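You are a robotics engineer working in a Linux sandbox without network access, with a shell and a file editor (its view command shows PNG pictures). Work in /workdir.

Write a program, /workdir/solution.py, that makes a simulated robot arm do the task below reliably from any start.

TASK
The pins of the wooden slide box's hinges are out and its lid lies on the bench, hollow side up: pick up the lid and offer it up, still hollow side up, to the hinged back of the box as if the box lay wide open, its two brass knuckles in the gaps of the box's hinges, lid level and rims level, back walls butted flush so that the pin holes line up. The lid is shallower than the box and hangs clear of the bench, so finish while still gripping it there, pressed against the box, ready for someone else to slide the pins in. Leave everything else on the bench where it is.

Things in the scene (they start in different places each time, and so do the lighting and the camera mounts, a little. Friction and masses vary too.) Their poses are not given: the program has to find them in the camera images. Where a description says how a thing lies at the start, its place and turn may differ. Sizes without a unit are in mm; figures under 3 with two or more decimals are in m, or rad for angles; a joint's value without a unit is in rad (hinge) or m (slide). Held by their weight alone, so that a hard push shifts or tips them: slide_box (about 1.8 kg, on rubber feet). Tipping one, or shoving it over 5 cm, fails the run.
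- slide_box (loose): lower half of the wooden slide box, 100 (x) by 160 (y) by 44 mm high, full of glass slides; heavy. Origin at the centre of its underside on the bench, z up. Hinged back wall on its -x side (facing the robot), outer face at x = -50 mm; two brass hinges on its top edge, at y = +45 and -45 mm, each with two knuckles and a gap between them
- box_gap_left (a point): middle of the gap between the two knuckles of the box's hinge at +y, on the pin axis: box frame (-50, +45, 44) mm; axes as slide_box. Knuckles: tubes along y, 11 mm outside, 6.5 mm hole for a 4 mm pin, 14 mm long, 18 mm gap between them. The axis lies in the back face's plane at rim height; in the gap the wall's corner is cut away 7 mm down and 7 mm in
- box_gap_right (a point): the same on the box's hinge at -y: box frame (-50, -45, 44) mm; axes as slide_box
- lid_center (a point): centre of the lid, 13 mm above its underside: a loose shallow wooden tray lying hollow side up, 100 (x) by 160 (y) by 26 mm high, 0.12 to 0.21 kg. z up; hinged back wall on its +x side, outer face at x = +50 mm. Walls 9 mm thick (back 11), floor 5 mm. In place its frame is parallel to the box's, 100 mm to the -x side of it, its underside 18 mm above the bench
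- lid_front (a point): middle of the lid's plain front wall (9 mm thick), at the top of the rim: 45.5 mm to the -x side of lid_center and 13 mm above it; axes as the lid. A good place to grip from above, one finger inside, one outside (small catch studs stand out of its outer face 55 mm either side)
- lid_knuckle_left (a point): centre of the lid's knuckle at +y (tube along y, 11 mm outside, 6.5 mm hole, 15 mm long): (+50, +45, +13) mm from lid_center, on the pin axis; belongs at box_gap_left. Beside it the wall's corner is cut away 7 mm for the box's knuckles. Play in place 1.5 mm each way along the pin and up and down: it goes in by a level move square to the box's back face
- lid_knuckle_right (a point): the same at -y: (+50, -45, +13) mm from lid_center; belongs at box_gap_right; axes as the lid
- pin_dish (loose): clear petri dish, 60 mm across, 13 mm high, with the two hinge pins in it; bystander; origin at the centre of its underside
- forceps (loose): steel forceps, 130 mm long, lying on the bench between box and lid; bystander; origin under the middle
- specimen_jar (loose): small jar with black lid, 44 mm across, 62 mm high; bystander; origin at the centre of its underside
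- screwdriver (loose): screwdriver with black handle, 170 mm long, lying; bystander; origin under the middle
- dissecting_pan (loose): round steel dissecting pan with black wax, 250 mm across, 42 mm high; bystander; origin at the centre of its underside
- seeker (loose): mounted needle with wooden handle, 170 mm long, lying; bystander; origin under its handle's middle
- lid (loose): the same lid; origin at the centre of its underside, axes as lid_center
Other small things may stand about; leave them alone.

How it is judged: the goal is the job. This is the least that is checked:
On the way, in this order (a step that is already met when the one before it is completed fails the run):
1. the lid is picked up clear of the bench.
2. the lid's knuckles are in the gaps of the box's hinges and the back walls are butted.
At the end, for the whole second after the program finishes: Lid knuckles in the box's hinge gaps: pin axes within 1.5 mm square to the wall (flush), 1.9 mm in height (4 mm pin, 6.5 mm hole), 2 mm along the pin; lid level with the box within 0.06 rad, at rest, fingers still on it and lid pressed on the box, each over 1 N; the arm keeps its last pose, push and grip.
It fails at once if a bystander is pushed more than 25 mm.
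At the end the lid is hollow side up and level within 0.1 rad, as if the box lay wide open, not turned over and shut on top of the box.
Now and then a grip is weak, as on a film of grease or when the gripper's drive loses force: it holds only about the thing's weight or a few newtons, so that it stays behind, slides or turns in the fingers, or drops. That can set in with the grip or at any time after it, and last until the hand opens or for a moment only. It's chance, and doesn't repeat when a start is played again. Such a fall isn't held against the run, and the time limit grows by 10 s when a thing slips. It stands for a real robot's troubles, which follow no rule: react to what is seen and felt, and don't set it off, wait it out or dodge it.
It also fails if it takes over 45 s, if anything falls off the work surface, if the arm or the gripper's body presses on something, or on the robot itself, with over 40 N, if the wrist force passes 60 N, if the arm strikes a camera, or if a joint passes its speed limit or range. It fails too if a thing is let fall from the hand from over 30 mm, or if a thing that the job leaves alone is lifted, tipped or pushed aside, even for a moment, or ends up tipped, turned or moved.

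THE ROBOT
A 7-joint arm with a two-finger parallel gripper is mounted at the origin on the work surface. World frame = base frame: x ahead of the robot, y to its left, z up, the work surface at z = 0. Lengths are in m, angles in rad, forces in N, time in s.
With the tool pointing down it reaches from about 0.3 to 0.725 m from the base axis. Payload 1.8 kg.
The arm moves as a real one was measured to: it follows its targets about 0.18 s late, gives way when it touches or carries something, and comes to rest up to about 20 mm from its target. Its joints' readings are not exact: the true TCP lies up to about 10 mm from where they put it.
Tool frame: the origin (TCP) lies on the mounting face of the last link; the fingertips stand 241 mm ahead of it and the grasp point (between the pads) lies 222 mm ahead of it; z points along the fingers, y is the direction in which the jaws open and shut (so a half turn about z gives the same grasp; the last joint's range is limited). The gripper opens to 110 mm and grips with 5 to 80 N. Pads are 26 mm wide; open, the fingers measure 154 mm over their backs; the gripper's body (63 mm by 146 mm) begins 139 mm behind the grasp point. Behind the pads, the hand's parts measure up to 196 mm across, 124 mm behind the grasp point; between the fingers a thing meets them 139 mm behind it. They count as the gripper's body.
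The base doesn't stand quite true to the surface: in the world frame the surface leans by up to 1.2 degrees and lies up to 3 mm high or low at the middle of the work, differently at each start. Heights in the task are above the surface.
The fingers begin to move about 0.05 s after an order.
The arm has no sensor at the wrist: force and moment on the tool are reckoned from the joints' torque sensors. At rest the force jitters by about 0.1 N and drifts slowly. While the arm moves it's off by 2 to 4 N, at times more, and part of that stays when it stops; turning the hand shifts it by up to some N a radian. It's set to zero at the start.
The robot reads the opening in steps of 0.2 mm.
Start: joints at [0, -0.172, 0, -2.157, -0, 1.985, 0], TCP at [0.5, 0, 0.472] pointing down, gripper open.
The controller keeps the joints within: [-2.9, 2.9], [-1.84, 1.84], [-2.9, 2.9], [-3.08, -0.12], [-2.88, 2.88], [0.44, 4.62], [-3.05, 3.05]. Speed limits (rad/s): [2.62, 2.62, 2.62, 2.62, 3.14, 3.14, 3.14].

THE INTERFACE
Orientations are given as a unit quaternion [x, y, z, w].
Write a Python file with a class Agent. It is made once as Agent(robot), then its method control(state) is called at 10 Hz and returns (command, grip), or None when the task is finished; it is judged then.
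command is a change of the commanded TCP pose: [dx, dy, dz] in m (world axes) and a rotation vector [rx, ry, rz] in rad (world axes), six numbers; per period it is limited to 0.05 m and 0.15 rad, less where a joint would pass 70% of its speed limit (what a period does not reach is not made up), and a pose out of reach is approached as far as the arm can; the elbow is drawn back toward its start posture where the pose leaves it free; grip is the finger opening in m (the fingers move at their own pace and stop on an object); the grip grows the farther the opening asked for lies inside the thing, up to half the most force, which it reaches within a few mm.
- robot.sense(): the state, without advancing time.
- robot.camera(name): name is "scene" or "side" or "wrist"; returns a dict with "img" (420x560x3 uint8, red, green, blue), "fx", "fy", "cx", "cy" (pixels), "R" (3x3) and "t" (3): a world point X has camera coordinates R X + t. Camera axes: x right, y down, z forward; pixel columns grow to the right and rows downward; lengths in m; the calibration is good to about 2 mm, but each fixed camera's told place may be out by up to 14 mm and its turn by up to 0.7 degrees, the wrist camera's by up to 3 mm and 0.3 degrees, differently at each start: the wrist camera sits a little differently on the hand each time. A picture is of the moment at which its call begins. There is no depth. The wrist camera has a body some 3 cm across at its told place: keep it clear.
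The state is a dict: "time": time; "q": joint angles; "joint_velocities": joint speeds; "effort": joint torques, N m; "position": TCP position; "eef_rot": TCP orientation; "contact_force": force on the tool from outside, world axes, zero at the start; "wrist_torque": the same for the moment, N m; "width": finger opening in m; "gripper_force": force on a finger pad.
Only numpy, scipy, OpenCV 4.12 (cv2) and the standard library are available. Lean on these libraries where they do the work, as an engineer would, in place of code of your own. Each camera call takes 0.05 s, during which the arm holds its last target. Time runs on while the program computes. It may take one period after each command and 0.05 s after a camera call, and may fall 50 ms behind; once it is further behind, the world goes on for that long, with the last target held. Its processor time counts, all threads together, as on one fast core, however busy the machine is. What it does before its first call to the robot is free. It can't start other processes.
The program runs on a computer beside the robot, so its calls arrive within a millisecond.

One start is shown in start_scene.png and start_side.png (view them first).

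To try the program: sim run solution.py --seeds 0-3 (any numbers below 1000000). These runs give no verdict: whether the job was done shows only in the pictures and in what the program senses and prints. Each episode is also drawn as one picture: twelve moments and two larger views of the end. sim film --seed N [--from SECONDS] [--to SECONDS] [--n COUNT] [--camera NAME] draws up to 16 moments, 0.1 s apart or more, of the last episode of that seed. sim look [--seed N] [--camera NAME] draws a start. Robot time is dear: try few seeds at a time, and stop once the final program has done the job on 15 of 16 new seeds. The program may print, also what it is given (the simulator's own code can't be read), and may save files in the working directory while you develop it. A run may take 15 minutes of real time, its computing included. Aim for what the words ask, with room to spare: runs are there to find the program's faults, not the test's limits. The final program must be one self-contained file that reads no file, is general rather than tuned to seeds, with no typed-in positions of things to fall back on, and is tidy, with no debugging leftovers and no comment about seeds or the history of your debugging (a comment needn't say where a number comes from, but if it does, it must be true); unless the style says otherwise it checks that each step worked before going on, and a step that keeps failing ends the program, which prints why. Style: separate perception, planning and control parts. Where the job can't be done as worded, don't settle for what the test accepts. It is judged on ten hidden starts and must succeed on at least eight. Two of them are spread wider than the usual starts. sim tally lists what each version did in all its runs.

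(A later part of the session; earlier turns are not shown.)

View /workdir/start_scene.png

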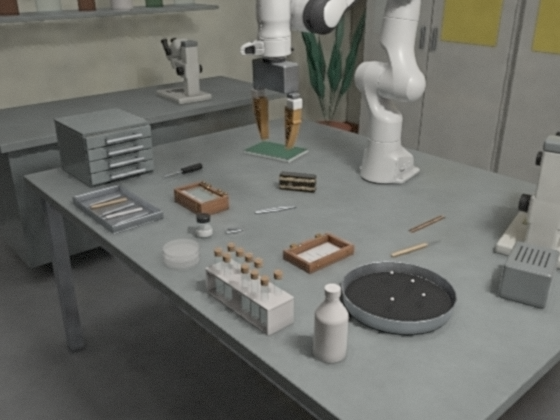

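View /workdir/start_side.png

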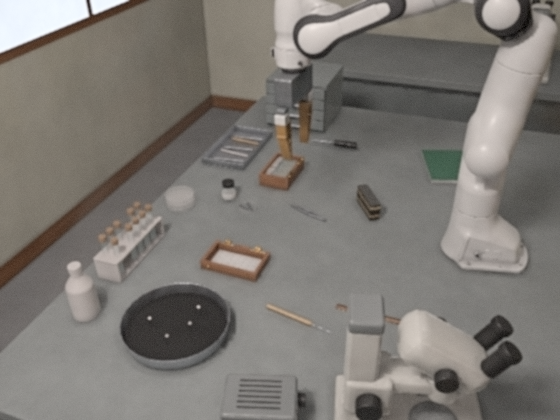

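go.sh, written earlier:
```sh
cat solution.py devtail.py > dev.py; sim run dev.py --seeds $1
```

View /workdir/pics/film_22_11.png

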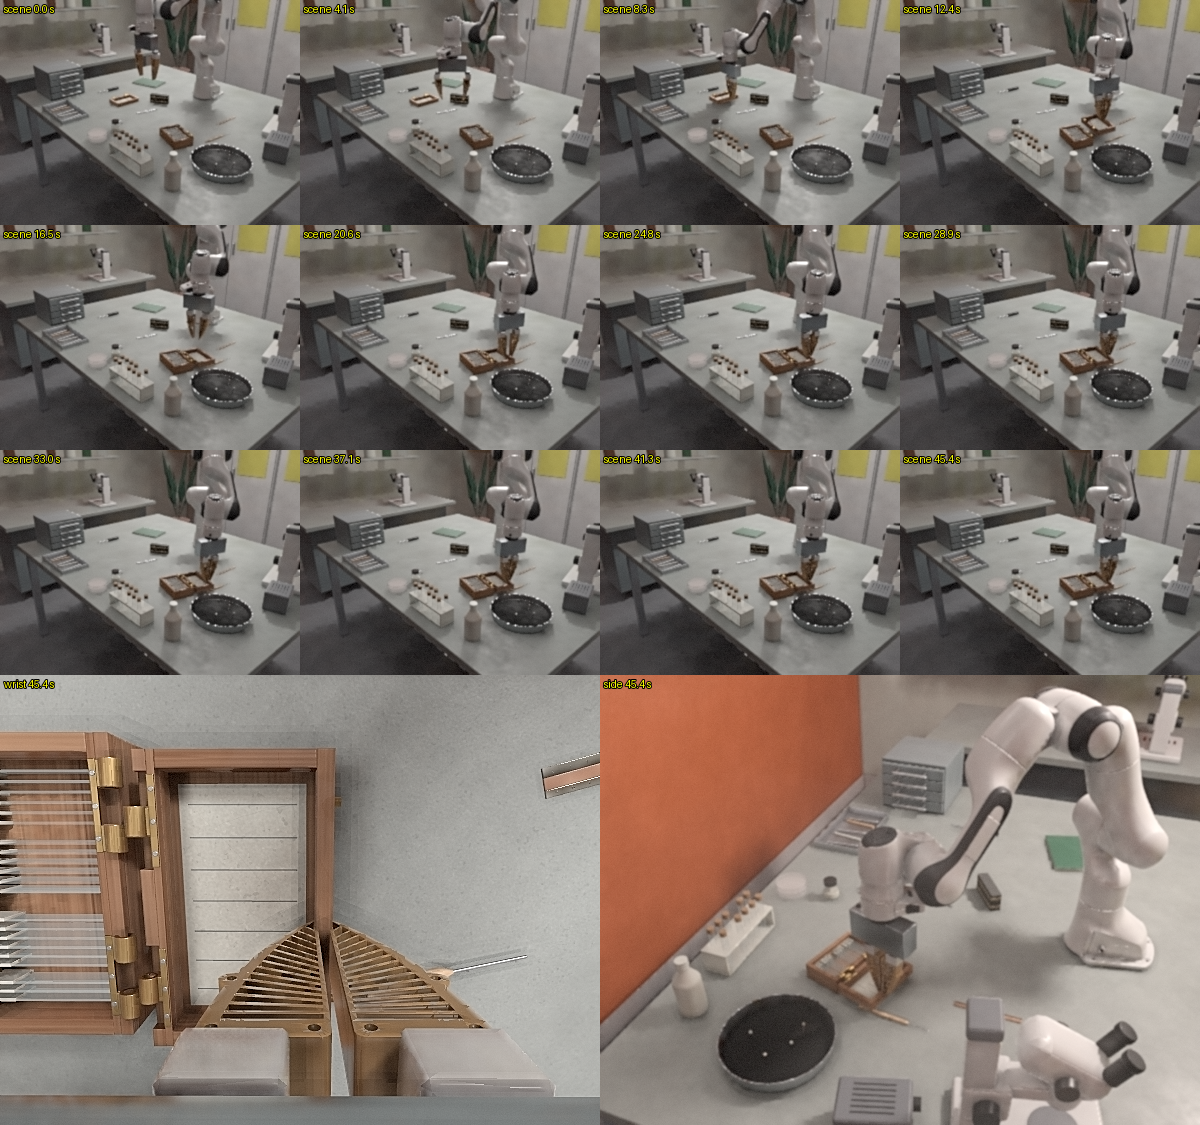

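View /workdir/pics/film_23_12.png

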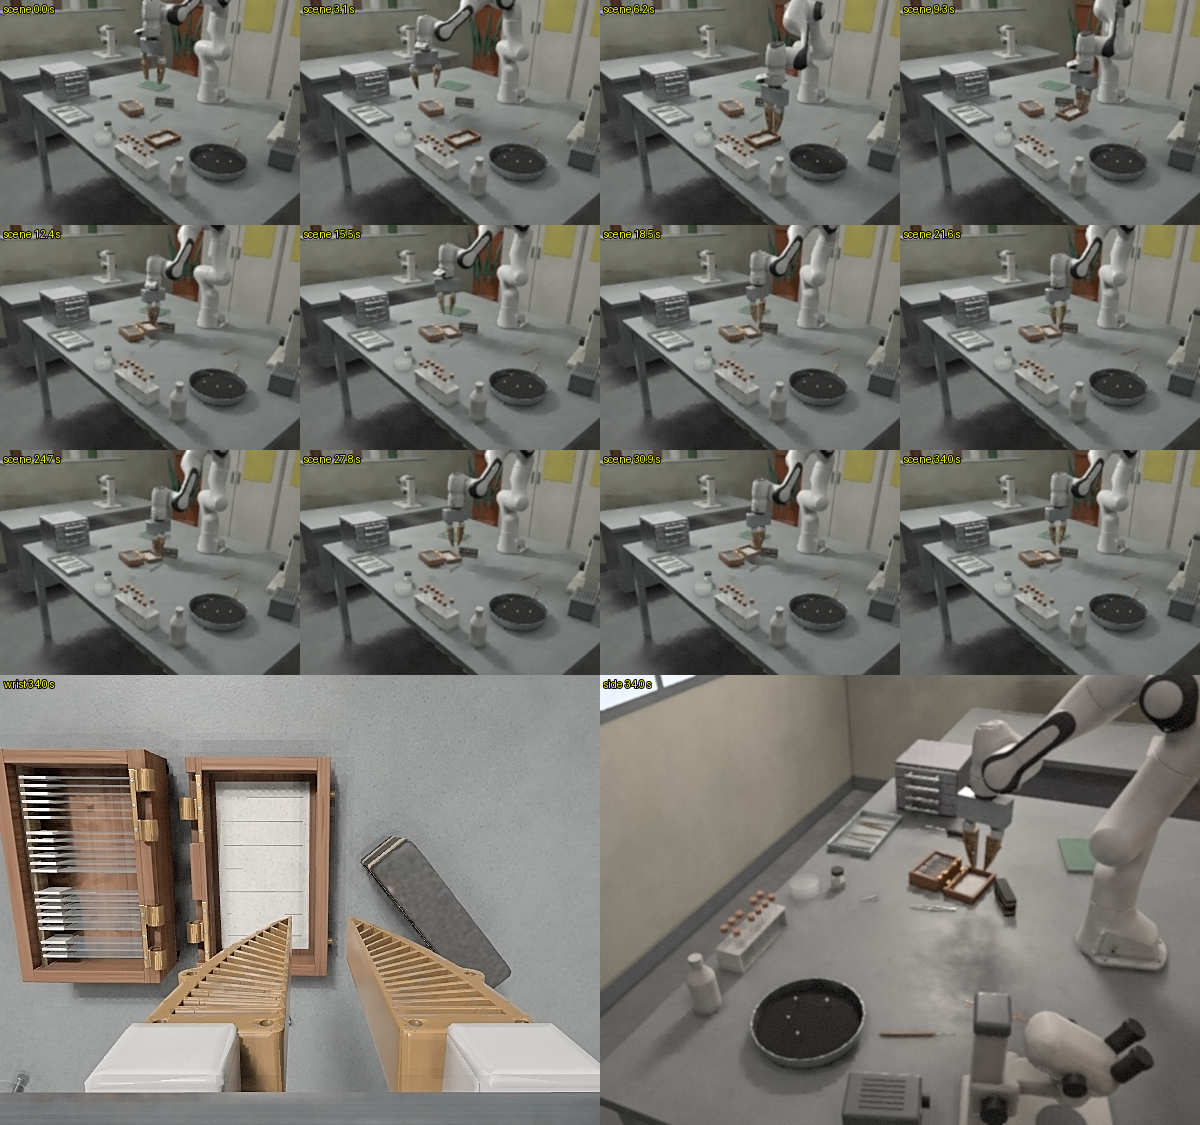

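```bash
cd /workdir && cat -n solution.py | sed -n 1,480p
```

```bash
cd /workdir && cat -n solution.py | sed -n 480,960p
```

```bash
cd /workdir && cat go.sh devtail.py dv.py inj.py; ls -la . d | head -120; sim tally
```

```text
     1	"""Offer the slide box's loose lid up to the box's hinges and hold it pressed there.
     2	
     3	Perception fits edge models of the box and the lid to wrist-camera pictures, and calibrates
     4	the arm from the same fits. Planning chooses viewpoints, the grasp and the route. Control
     5	leads the hand with friction compensation. The Agent runs the steps and checks each one.
     6	"""
     7	from collections import namedtuple
     8	
     9	import cv2
    10	import numpy as np
    11	from numpy.linalg import inv, norm
    12	from scipy.optimize import least_squares
    13	from scipy.spatial.transform import Rotation
    14	
    15	cv2.setNumThreads(1)
    16	MM = 1e-3
    17	
    18	
    19	# ------------------------------------------------------------------ geometry
    20	
    21	def pose(position=(0, 0, 0), rotvec=(0, 0, 0)):
    22	    T = np.eye(4)
    23	    T[:3, :3] = cv2.Rodrigues(np.array(rotvec, float))[0]
    24	    T[:3, 3] = position
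    25	    return T
    26	
    27	
    28	def from_six(v):
    29	    return pose(v[:3], v[3:])
    30	
    31	
    32	def to_six(T):
    33	    return np.r_[T[:3, 3], Rotation.from_matrix(T[:3, :3]).as_rotvec()]
    34	
    35	
    36	def difference(A, B):
    37	    """The move from pose B to pose A, in world axes."""
    38	    return np.r_[A[:3, 3] - B[:3, 3], Rotation.from_matrix(A[:3, :3] @ B[:3, :3].T).as_rotvec()]
    39	
    40	
    41	def moved(T, move):
    42	    result = pose(rotvec=move[3:]) @ T
    43	    result[:3, 3] = T[:3, 3] + move[:3]
    44	    return result
    45	
    46	
    47	def blend(A, B, share):
    48	    return moved(A, share * difference(B, A))
    49	
    50	
    51	def raised(T, height):
    52	    return pose((0, 0, height)) @ T
    53	
    54	
    55	def turned(yaw):
    56	    return pose(rotvec=(0, 0, yaw))
    57	
    58	
    59	def apply(T, points):
    60	    return np.asarray(points) @ T[:3, :3].T + T[:3, 3]
    61	
    62	
    63	def yaw_of(T):
    64	    return np.arctan2(T[1, 0], T[0, 0])
    65	
    66	
    67	def bearing_of(T):
    68	    return np.arctan2(T[1, 3], T[0, 3])
    69	
    70	
    71	def twist_of(T):
    72	    """A hand pose's turn from pointing away from the base, which the last joint has to supply."""
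    73	    return (yaw_of(T) - bearing_of(T) + np.pi) % (2 * np.pi) - np.pi
    74	
    75	
    76	def turn_between(A, B):
    77	    """The turn from hand pose A to hand pose B that stays within the last joint's range."""
    78	    return twist_of(B) + bearing_of(B) - twist_of(A) - bearing_of(A)
    79	
    80	
    81	def unit(v):
    82	    return v / norm(v, axis=-1, keepdims=True)
    83	
    84	
    85	# The arm's links as modified Denavit-Hartenberg steps: length, offset, twist in quarter turns.
    86	LINKS = [pose((a, 0, 0), (twist * np.pi / 2, 0, 0)) @ pose((0, 0, d)) for a, d, twist in (
    87	    (0, 0.333, 0), (0, 0, -1), (0, 0.316, 1), (0.0825, 0, 1), (-0.0825, 0.384, -1), (0, 0, 1), (0.088, 0.107, 1))]
    88	HAND = pose((0, 0, 0.241), (np.pi, 0, 0))  # in the tool frame: between the fingertips, z up
    89	
    90	
    91	def link_poses(q):
    92	    poses = [np.eye(4)]
    93	    for link, angle in zip(LINKS, q):
    94	        poses.append(poses[-1] @ link @ turned(angle))
    95	    return np.array(poses[1:])
    96	
    97	
    98	def tool_pose(q):
    99	    return link_poses(q)[-1]
   100	
   101	
   102	def jacobian(q):
   103	    links = link_poses(q)
   104	    axes, origins = links[:, :3, 2], links[:, :3, 3]
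   105	    return np.c_[np.cross(axes, origins[-1] - origins), axes].T
   106	
   107	
   108	# ---------------------------------------------------------------- perception
   109	
   110	WOOD, BRASS, LIGHT = range(3)
   111	EDGE_NOISE = 0.4  # pixels
   112	# A finger and its carrier, with a margin: half width, and outline as (out from the pad, along the tool), in mm.
   113	FINGER_PARTS = [(14, [(-3, 238), (3, 238), (37, 160), (37, 115), (-4, 115)]),
   114	                (15, [(5, 119), (42, 119), (42, 90), (5, 90)])]
   115	
   116	Fit = namedtuple("Fit", "T information matched support")
   117	Sighting = namedtuple("Sighting", "tray q in_camera information")
   118	
   119	
   120	class Tray:
   121	    """Model of one half of the slide box.
   122	
   123	    Its frame has the task's axes and its origin in the middle of the pin axis,
   124	    so the two halves' frames coincide when the job is done.
   125	    """
   126	
   127	    def __init__(self, name, side, height, knuckles, knuckle_length, card=None):
   128	        mirror = np.array([side, 1, 1])
   129	        self.name, self.height, self.has_card = name, height * MM, card is not None
   130	        self.centre = np.array([50, 0, 0]) * mirror * MM
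   131	        self.knuckles = np.array([[0, y, 0] for y in knuckles]) * MM
   132	        self.knuckle_length = knuckle_length * MM
   133	
   134	        blocks = [((91, -80, -height), (100, 80, 0)), ((0, 71, -height), (100, 80, 0)),
   135	                  ((0, -80, -height), (100, -71, 0)), ((0, -80, -height), (11, 80, -7)),
   136	                  ((7, -80, -7), (11, 80, 0)), ((0, -20, -7), (11, 20, 0)),
   137	                  ((0, -80, -height), (100, 80, 5 - height))]
   138	        blocks += [((-3.8, y - knuckle_length / 2, -3.8), (3.8, y + knuckle_length / 2, 3.8)) for y in knuckles]
   139	        self.blocks = np.array(blocks) * mirror * MM
   140	
   141	        # Each edge: its two ends, the direction out of the wood or brass, and its kind.
   142	        edges = [((100, -78, 0), (100, 78, 0), (1, 0, 0), "outer"),
   143	                 ((91, -68, 0), (91, 68, 0), (-1, 0, 0), "inner"),
   144	                 ((0, -19, 0), (0, 19, 0), (-1, 0, 0), "outer"),
   145	                 ((11, -19, 0), (11, 19, 0), (1, 0, 0), "inner"),
   146	                 ((100, -76, -height), (100, 76, -height), (1, 0, 0), "foot"),
   147	                 ((0, -64, -height), (0, 64, -height), (-1, 0, 0), "foot")]
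   148	        for s in (1, -1):
   149	            edges += [((2, 80 * s, 0), (8, 80 * s, 0), (0, s, 0), "outer"),
   150	                      ((8, 80 * s, 0), (14, 80 * s, 0), (0, s, 0), "outer"),
   151	                      ((14, 80 * s, 0), (98, 80 * s, 0), (0, s, 0), "outer"),
   152	                      ((14, 71 * s, 0), (88, 71 * s, 0), (0, -s, 0), "inner"),
   153	                      ((10.6, 24 * s, 0.3), (10.6, 66 * s, 0.3), (1, 0, 0), "leaf"),
   154	                      ((7.7, 22.25 * s, 0.3), (10.3, 22.25 * s, 0.3), (0, -s, 0), "leaf"),
   155	                      ((7.7, 67.85 * s, 0.3), (10.3, 67.85 * s, 0.3), (0, s, 0), "leaf"),
   156	                      ((4, 80 * s, -height), (96, 80 * s, -height), (0, s, 0), "foot")]
   157	        if card:
   158	            x0, x1, y, z = card
   159	            edges += [((x0, 3 - y, z), (x0, y - 3, z), (1, 0, 0), "card"),
   160	                      ((x1, 3 - y, z), (x1, y - 3, z), (-1, 0, 0), "card")]
   161	            edges += [((a, y * s, z), (b, y * s, z), (0, -s, 0), "card")
   162	                      for s in (1, -1) for a, b in ((x0 + 2, x0 + 7), (x0 + 7, x0 + 12), (x0 + 12, x1 - 3))]
   163	        pieces = []
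   164	        for a, b, out, kind in edges:
   165	            cuts = np.linspace(a, b, max(round(norm(np.subtract(a, b)) / 12), 1) + 1) * mirror * MM
   166	            pieces += [(ends, out * mirror, kind) for ends in zip(cuts[:-1], cuts[1:])]
   167	        self.ends, self.out, self.kinds = map(np.array, zip(*pieces))
   168	
   169	    def knuckle_edges(self, eye):
   170	        """The ends of the knuckles that make an outline as seen from the eye."""
   171	        along, toward = np.array([0, 1, 0]), unit(eye * [1, 0, 1])
   172	        across = np.outer([-2.5 * MM, 2.5 * MM], np.cross(along, toward))
   173	        edges = [(k + along * s * (self.knuckle_length / 2 - 0.15 * MM) + toward * 5.3 * MM + across, along * s)
   174	                 for k in self.knuckles for s in (1, -1) if s * (eye[1] - k[1]) < 27 * MM]
   175	        return map(np.array, zip(*edges))
   176	
   177	    def hides(self, eye, points):
   178	        """Whether the tray stands between the eye and each point, all given in its frame."""
   179	        ray = eye - points
   180	        ray = np.where(np.abs(ray) < 1e-9, 1e-9, ray)
   181	        t = (self.blocks[None] - points[:, None, None]) / ray[:, None, None]
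   182	        near = np.minimum(t[:, :, 0], t[:, :, 1]).max(axis=2)
   183	        far = np.maximum(t[:, :, 0], t[:, :, 1]).min(axis=2)
   184	        return ((near < far) & (far > 0.004)).any(axis=1)
   185	
   186	
   187	LID = Tray("lid", -1, 26, (45, -45), 15, card=(15.7, 86.1, 65.1, -20.7))
   188	BOX = Tray("box", 1, 44, (61, 29, -29, -61), 14)
   189	
   190	
   191	class View:
   192	    """One wrist-camera picture as wood, brass and brightness channels, with the hand masked out."""
   193	
   194	    def __init__(self, shot, state, tool, camera):
   195	        self.q, self.hand = state["q"], tool @ HAND
   196	        self.eye, self.to_camera = camera[:3, 3], inv(camera)
   197	        self.focal, self.principal = np.array([shot["fx"], shot["fy"]]), np.array([shot["cx"], shot["cy"]])
   198	        rgb = shot["img"].astype(np.float32)
   199	        mostly_bench = rgb[:220:6, ::6].reshape(-1, 3) + 1
   200	        balance = np.median(mostly_bench / mostly_bench.mean(axis=1, keepdims=True), axis=0)
   201	        self.channels = cv2.transform(rgb, np.array([[1, -1, 0], [-0.6, 1.6, -1], [0.3, 0.59, 0.11]]) / balance)
   202	        self.free = np.zeros(rgb.shape[:2], np.uint8)
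   203	        self.free[2:392, 2:-2] = 1  # the gripper's body fills the bottom rows
   204	        for half, outline in FINGER_PARTS:
   205	            for s in (1, -1):
   206	                corners = [(x, s * (state["width"] / 2 / MM + y), z) for x in (half, -half) for y, z in outline]
   207	                pixels = self.project(apply(tool, np.array(corners) * MM))
   208	                cv2.fillConvexPoly(self.free, cv2.convexHull(pixels.astype(np.int32)), 0)
   209	
   210	    def project(self, points):
   211	        p = apply(self.to_camera, points)
   212	        return p[..., :2] / np.maximum(p[..., 2:], 0.01) * self.focal + self.principal
   213	
   214	    def sample(self, pixels):
   215	        """Channel values at the pixels, and whether each pixel shows the scene."""
   216	        grid = pixels.reshape(-1, pixels.shape[-2], 2).astype(np.float32)
   217	        values = cv2.remap(self.channels, grid, None, cv2.INTER_CUBIC)
   218	        free = cv2.remap(self.free, grid, None, cv2.INTER_NEAREST)
   219	        return values.reshape(*pixels.shape[:-1], 3), free.reshape(pixels.shape[:-1]) > 0
   220	
   221	    def colours(self, points):
   222	        """Like sample, at world points, with the channels divided by the brightness."""
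   223	        values, free = self.sample(self.project(points))
   224	        return values / (values[..., LIGHT, None] + 20), free
   225	
   226	
   227	def expected_edges(view, tray, T, other):
   228	    """The pieces of edge that should show: their ends, outward directions, channels and trust."""
   229	    eye = apply(inv(T), view.eye)
   230	    sight = eye - tray.ends.mean(axis=1)
   231	    wall_pixels = (sight * tray.out).sum(axis=1) * tray.height * view.focal[0] / (sight ** 2).sum(axis=1)
   232	    rim, foot = np.isin(tray.kinds, ("outer", "inner")), tray.kinds == "foot"
   233	    # A wall seen almost edge-on blurs into one edge, which lies about halfway down it.
   234	    grazing = rim & (wall_pixels > 0.5) & (wall_pixels < 5)
   235	    ends = tray.ends - (grazing & (tray.kinds == "outer"))[:, None, None] * [0, 0, tray.height / 2]
   236	    trust = np.select([foot, grazing, wall_pixels > 0.5], [0.3, 0.5 / (1 + wall_pixels ** 2 / 4), 0.4], 1.0)
   237	    trust[tray.kinds == "card"], trust[tray.kinds == "leaf"] = 2.0, 0.8
   238	    keep = ~foot | (wall_pixels >= 5)
   239	    knuckle_ends, knuckle_out = tray.knuckle_edges(eye)
   240	    ends, out = np.r_[ends[keep], knuckle_ends], np.r_[tray.out[keep], knuckle_out]
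   241	    kinds = np.r_[tray.kinds[keep], ["knuckle"] * len(knuckle_ends)]
   242	    trust = np.r_[trust[keep], np.ones(len(knuckle_ends))]
   243	
   244	    def hidden(by, to_its_frame, outward, farther=0.0):
   245	        points = ends + out[:, None] * outward + [0, 0, 0.3 * MM]
   246	        points = (points + (points - eye) * farther).reshape(-1, 3)
   247	        return by.hides(apply(to_its_frame, eye), apply(to_its_frame, points)).reshape(-1, 2).any(axis=1)
   248	
   249	    own = np.eye(4)
   250	    unseen = hidden(tray, own, 0.2 * MM)
   251	    if tray.has_card:
   252	        unseen |= (kinds == "card") & (hidden(tray, own, 3 * MM) | hidden(tray, own, -3 * MM))
   253	    if other is not None:
   254	        neighbour, to_other = other[0], inv(other[1]) @ T
   255	        unseen |= hidden(neighbour, to_other, 3 * MM) | hidden(neighbour, to_other, -3 * MM)
   256	        # Wood seen against the other half's wood makes no clear edge.
   257	        unseen |= (kinds == "outer") & hidden(neighbour, to_other, 3 * MM, farther=0.4)
   258	    channel = np.where(np.isin(kinds, ("knuckle", "leaf")), BRASS, WOOD)
   259	    return ends[~unseen], out[~unseen], channel[~unseen], trust[~unseen]
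   260	
   261	
   262	def peak(response, offsets):
   263	    """Sub-sample place and height of each row's maximum, and whether it lies inside the row."""
   264	    best = response.argmax(axis=1)
   265	    i = np.clip(best, 1, len(offsets) - 2)
   266	    a, b, c = (response[np.arange(len(i)), i + k] for k in (-1, 0, 1))
   267	    shift = np.clip(0.5 * (a - c) / np.minimum(a - 2 * b + c, -1e-6), -1, 1)
   268	    return offsets[i] + shift * (offsets[1] - offsets[0]), b, best == i
   269	
   270	
   271	def measure_edges(view, tray, T, reach, other):
   272	    """Search across each expected edge. Returns model points, image normals, found pixels and weights."""
   273	    ends, out, channel, trust = expected_edges(view, tray, T, other)
   274	    if not len(ends):
   275	        return np.zeros((0, 3)), np.zeros((0, 2)), np.zeros((0, 2)), np.zeros(0)
   276	    middle = ends.mean(axis=1)
   277	    pixels, centre = view.project(apply(T, ends)), view.project(apply(T, middle))
   278	    along = pixels[:, 1] - pixels[:, 0]
   279	    normal = unit(along[:, ::-1] * [1, -1])
   280	    normal *= np.sign(((view.project(apply(T, middle + out * MM)) - centre) * normal).sum(axis=1))[:, None]
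   281	    offsets = np.arange(-reach - 1, reach + 1.1, 0.5)
   282	    values, free = view.sample(centre[:, None, None] + offsets[:, None] * normal[:, None, None]
   283	                               + np.linspace(-0.45, 0.45, 9)[:, None, None] * along[:, None, None])
   284	    seen = free[:, :, np.abs(offsets) <= 3].all(axis=(1, 2))
   285	    profile, offsets = values.mean(axis=1), offsets[2:-2]
   286	    fall = (profile[:, :-4] - profile[:, 4:])[np.arange(len(profile)), :, channel] / 2
   287	    fall = fall * free.all(axis=1)[:, 2:-2] * np.exp(-0.5 * (offsets / (1.5 * reach)) ** 2)
   288	    shift, strength, inside = peak(fall, offsets)
   289	    # Colour is blurred; where brightness has a crisp step at the same place, that is more exact.
   290	    step = np.abs(profile[:, 1:-3, LIGHT] - profile[:, 3:-1, LIGHT]) * (np.abs(offsets - shift[:, None]) < 1.6)
   291	    fine, contrast, fine_inside = peak(step, offsets)
   292	    crisp = fine_inside & (contrast > 10) & (np.abs(fine - shift) < 0.9)
   293	    found = centre + np.where(crisp, fine, shift)[:, None] * normal
   294	    weight = trust * np.clip((strength - 0.7) / 2.5, 0, 1) * inside * np.where(crisp, 1, 0.6)
   295	    return middle[seen], normal[seen], found[seen], weight[seen]
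   296	
   297	
   298	def fit_pose(view, tray, guess, spread, reaches=(8, 4, 2.5), other=None, start=None):
   299	    """Robust least-squares pose of a tray from its edges.
   300	
   301	    spread: how far the guess may be out (sideways, in height, in tilt, in yaw).
   302	    reaches: search distance of each pass, in pixels. other: the other tray and its pose.
   303	    """
   304	    prior = np.diag(np.array(spread, float)[[0, 0, 1, 2, 2, 3]] ** -2)
   305	    T = guess if start is None else start
   306	    for reach in reaches:
   307	        points, normal, found, weight = measure_edges(view, tray, T, reach, other)
   308	        for softness in (reach / 2, reach / 3, reach / 5):
   309	            to_camera = view.to_camera @ T
   310	            p = apply(to_camera, points)
   311	            error = ((found - view.project(apply(T, points))) * normal).sum(axis=1)
   312	            n = normal * view.focal / p[:, 2:]
   313	            slope = np.c_[n, -(n * p[:, :2]).sum(axis=1) / p[:, 2]] @ to_camera[:3, :3]
   314	            J = np.c_[slope, np.cross(points, slope)]
   315	            w = weight / (1 + (error / softness) ** 2) / EDGE_NOISE ** 2
   316	            information = J.T @ (J * w[:, None]) + prior
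   317	            step = np.linalg.solve(information, J.T @ (w * error) - prior @ to_six(inv(guess) @ T))
   318	            T = T @ from_six(step)
   319	    matched = int(((np.abs(error - J @ step) < 0.8) & (weight > 0.05)).sum())
   320	    return Fit(T, information, matched, matched / max(len(points), 1))
   321	
   322	
   323	def outline_candidates(view, tray, other, count=4):
   324	    """Places and turns on the bench where a ring of wood of the tray's size shows."""
   325	    cell = 5 * MM
   326	    xs, ys = (view.eye[k] + np.arange(-100, 100) * cell for k in (0, 1))
   327	    grid = np.stack([*np.meshgrid(xs, ys), np.full((len(ys), len(xs)), tray.height)], axis=-1)
   328	    colours, free = view.colours(grid)
   329	    if other is not None:
   330	        corners = apply(other[1], other[0].blocks.reshape(-1, 3)[:, None] * [[1, 1, 1], [1, -1, 1], [1, 1, 0]])
   331	        cover = np.ones_like(view.free)
   332	        cv2.fillConvexPoly(cover, cv2.convexHull(view.project(corners.reshape(-1, 3)).astype(np.int32)), 0)
   333	        free &= cv2.remap(cover, view.project(grid).astype(np.float32), None, cv2.INTER_NEAREST) > 0
   334	    wood = np.where(free, np.clip((colours[..., WOOD] - 0.06) / 0.08, 0, 1), 0.25).astype(np.float32)
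   335	    u, v = np.meshgrid(*[np.arange(-24, 25) * cell / MM] * 2)
   336	    angles = np.arange(0, np.pi, np.pi / 30)
   337	    scores = []
   338	    for c, s in zip(np.cos(angles), np.sin(angles)):
   339	        outside = np.maximum(np.abs(u * c + v * s) - 50, np.abs(v * c - u * s) - 80)
   340	        ring, around = (outside > -9) & (outside < 0), (outside > 3) & (outside < 22)
   341	        scores.append(cv2.filter2D(wood, -1, (ring / ring.sum() - around / around.sum()).astype(np.float32)))
   342	    best, turn = np.max(scores, axis=0), np.argmax(scores, axis=0)
   343	    for _ in range(count):
   344	        _, score, _, (i, j) = cv2.minMaxLoc(best)
   345	        if score < 0.35:
   346	            return
   347	        cv2.circle(best, (i, j), 14, 0, -1)
   348	        yield grid[j, i], angles[turn[j, i]]
   349	
   350	
   351	def shows_card(view, tray, T):
   352	    """Whether the inside is bare white card, as in the lid, and not wood behind slides."""
   353	    inside = np.array([[[x, y, -15] for x in range(-20, 21, 8)] for y in range(-48, 49, 6)]) * MM
   354	    colours, free = view.colours(apply(T, tray.centre + inside))
   355	    return (colours[..., WOOD] < 0.05)[free].sum() > 0.7 * free.sum()
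   356	
   357	
   358	def shows_knuckles(view, tray, T):
   359	    """Whether there is brass wherever a knuckle should show."""
   360	    patch = np.array([[x, y, 3] for x in (-2, 0, 2) for y in (-3, 0, 3)]) * MM
   361	    colours, free = view.colours(apply(T, tray.knuckles[:, None] + patch))
   362	    brass = colours[..., BRASS].mean(axis=1)[free.all(axis=1)]
   363	    return len(brass) > 0 and brass.mean() > 0.05
   364	
   365	
   366	def find_tray(view, tray, other=None, tilt=0.015):
   367	    """Search the whole picture for the tray; None if it does not show."""
   368	    fits = []
   369	    for centre, angle in outline_candidates(view, tray, other):
   370	        for yaw in (angle, angle + np.pi):
   371	            guess = pose(centre, (0, 0, yaw)) @ pose(-tray.centre)
   372	            if shows_card(view, tray, guess) == tray.has_card:
   373	                fits.append(fit_pose(view, tray, guess, (0.02, 0.3 * tilt, tilt, 0.2), (10, 8, 6, 4, 2.5), other))
   374	    fits = [f for f in fits if f.matched >= 20 and f.support > 0.45 and shows_knuckles(view, tray, f.T)]
   375	    return max(fits, key=lambda f: f.matched, default=None)
   376	
   377	
   378	class Eyes:
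   379	    """Takes pictures, and keeps the calibration of the joint readings and of the camera's mount."""
   380	
   381	    # Seven joint offsets, then the camera's shift and turn on the hand: usual values and spread.
   382	    USUAL = np.r_[0, 0.005, -0.003, -0.003, 0.02, -0.012, 0.062, np.zeros(6)]
   383	    SPREAD = np.r_[1e-4, [0.006] * 3, [0.01] * 3, [1.7 * MM] * 3, [0.003] * 3]
   384	
   385	    def __init__(self, robot):
   386	        self.robot = robot
   387	        self.errors = self.USUAL
   388	        self.mount = None
   389	        self.sightings = []
   390	
   391	    def hand(self, q):
   392	        """Where the hand truly is at these joint readings."""
   393	        return tool_pose(q + self.errors[:7]) @ HAND
   394	
   395	    def _camera(self, q, errors):
   396	        return tool_pose(q + errors[:7]) @ self.mount @ from_six(errors[7:])
   397	
   398	    def look(self):
   399	        state, shot = self.robot.sense(), self.robot.camera("wrist")
   400	        if self.mount is None:
   401	            told = np.eye(4)
   402	            told[:3, :3], told[:3, 3] = shot["R"], shot["t"]
   403	            self.mount = inv(told @ tool_pose(state["q"]))
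   404	        q = state["q"]
   405	        return View(shot, state, tool_pose(q + self.errors[:7]), self._camera(q, self.errors))
   406	
   407	    def note(self, view, tray, fit):
   408	        """Keep a sighting of a tray that still stands where it started."""
   409	        floor = np.diag(np.repeat([0.3 * MM, 0.002], 3) ** 2)
   410	        self.sightings.append(Sighting(tray, view.q, view.to_camera @ fit.T, inv(2 * inv(fit.information) + floor)))
   411	
   412	    def calibrate(self):
   413	        """Adjust the calibration so that all sightings agree with two trays on one flat bench.
   414	
   415	        Returns the poses of the box and the lid.
   416	        """
   417	        first = {s.tray: self._camera(s.q, self.errors) @ s.in_camera for s in self.sightings}
   418	        weights = [np.linalg.cholesky(s.information).T for s in self.sightings]
   419	        middle = (first[BOX][:3, 3] + first[LID][:3, 3]) / 2 * [1, 1, 0]
   420	
   421	        def unpack(x):
   422	            bench = pose(middle + [0, 0, x[13] * 3 * MM], (x[14] * 0.012, x[15] * 0.012, 0))
   423	            poses = {}
   424	            for tray, (dx, dy, dyaw) in ((BOX, x[16:19] * 0.01), (LID, x[19:22] * 0.01)):
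   425	                x0, y0 = first[tray][:2, 3] - middle[:2]
   426	                poses[tray] = bench @ pose((x0 + dx, y0 + dy, tray.height), (0, 0, yaw_of(first[tray]) + dyaw))
   427	            return self.USUAL + x[:13] * self.SPREAD, poses
   428	
   429	        def residuals(x):
   430	            errors, poses = unpack(x)
   431	            misses = [w @ to_six(inv(self._camera(s.q, errors) @ s.in_camera) @ poses[s.tray])
   432	                      for s, w in zip(self.sightings, weights)]
   433	            return np.concatenate(misses + [x[:16]])
   434	
   435	        self.errors, poses = unpack(least_squares(residuals, np.zeros(22), loss="soft_l1", f_scale=2, max_nfev=5).x)
   436	        return poses[BOX], poses[LID]
   437	
   438	
   439	# ------------------------------------------------------------------ planning
   440	
   441	GRIP_DEPTH = 16.5 * MM  # fingertips below the lid's rim
   442	GRIP_SHIFT = 30 * MM  # along the wall, away from the camera, so that the fingers hide neither hinge
   443	CARRY_HEIGHT = 70 * MM  # of the lid's underside: clear of the box and the jar
   444	STANDOFF = 14 * MM  # between the back walls, with the knuckles still clear of each other
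   445	LID_CENTRE = pose(LID.centre)
   446	
   447	
   448	def survey_poses():
   449	    """High viewpoints that between them cover the bench within reach."""
   450	    return [turned(bearing) @ pose((radius, 0, 0.38))
   451	            for radius, bearing in ((0.56, 0), (0.56, 0.4), (0.56, -0.4), (0.42, -0.3), (0.42, 0.3))]
   452	
   453	
   454	def choose_grasp(lid):
   455	    """The hand's pose in the lid's frame, across the front wall.
   456	
   457	    The camera sits off centre and sees more of the hinges with the hand turned clockwise,
   458	    so that way round is taken unless it brings the last joint near its limit.
   459	    """
   460	    clockwise, anticlockwise = (pose((-95.5 * MM, 0, -GRIP_DEPTH), (0, 0, yaw)) @ pose((-GRIP_SHIFT, 0, 0))
   461	                                for yaw in (-np.pi / 2, np.pi / 2))
   462	    hands = lid @ clockwise, inspection_pose(LID, lid, clockwise)
   463	    twists = [twist_of(hand) for hand in hands]
   464	    return clockwise if np.abs(twists).max() < 2.7 else anticlockwise
   465	
   466	
   467	def inspection_pose(tray, T, grasp):
   468	    """A hand pose, turned as for the grasp, from which the whole tray shows ahead of the fingers."""
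   469	    return pose(apply(T, tray.centre), (0, 0, yaw_of(T @ grasp))) @ pose((-0.065, 0, 0.085))
   470	
   471	
   472	def beside(box, gap, height=0.0):
   473	    """The lid's pose at a gap behind the box, and at a height above its place."""
   474	    return box @ pose((-gap, 0, height))
   475	
   476	
   477	def laid_on_bench(lid, box):
   478	    """The lid's pose if it lay flat on the bench right under where it is."""
   479	    relative = inv(box) @ lid @ LID_CENTRE
   480	    return box @ pose((*relative[:2, 3], LID.height - BOX.height), (0, 0, yaw_of(relative))) @ inv(LID_CENTRE)
```

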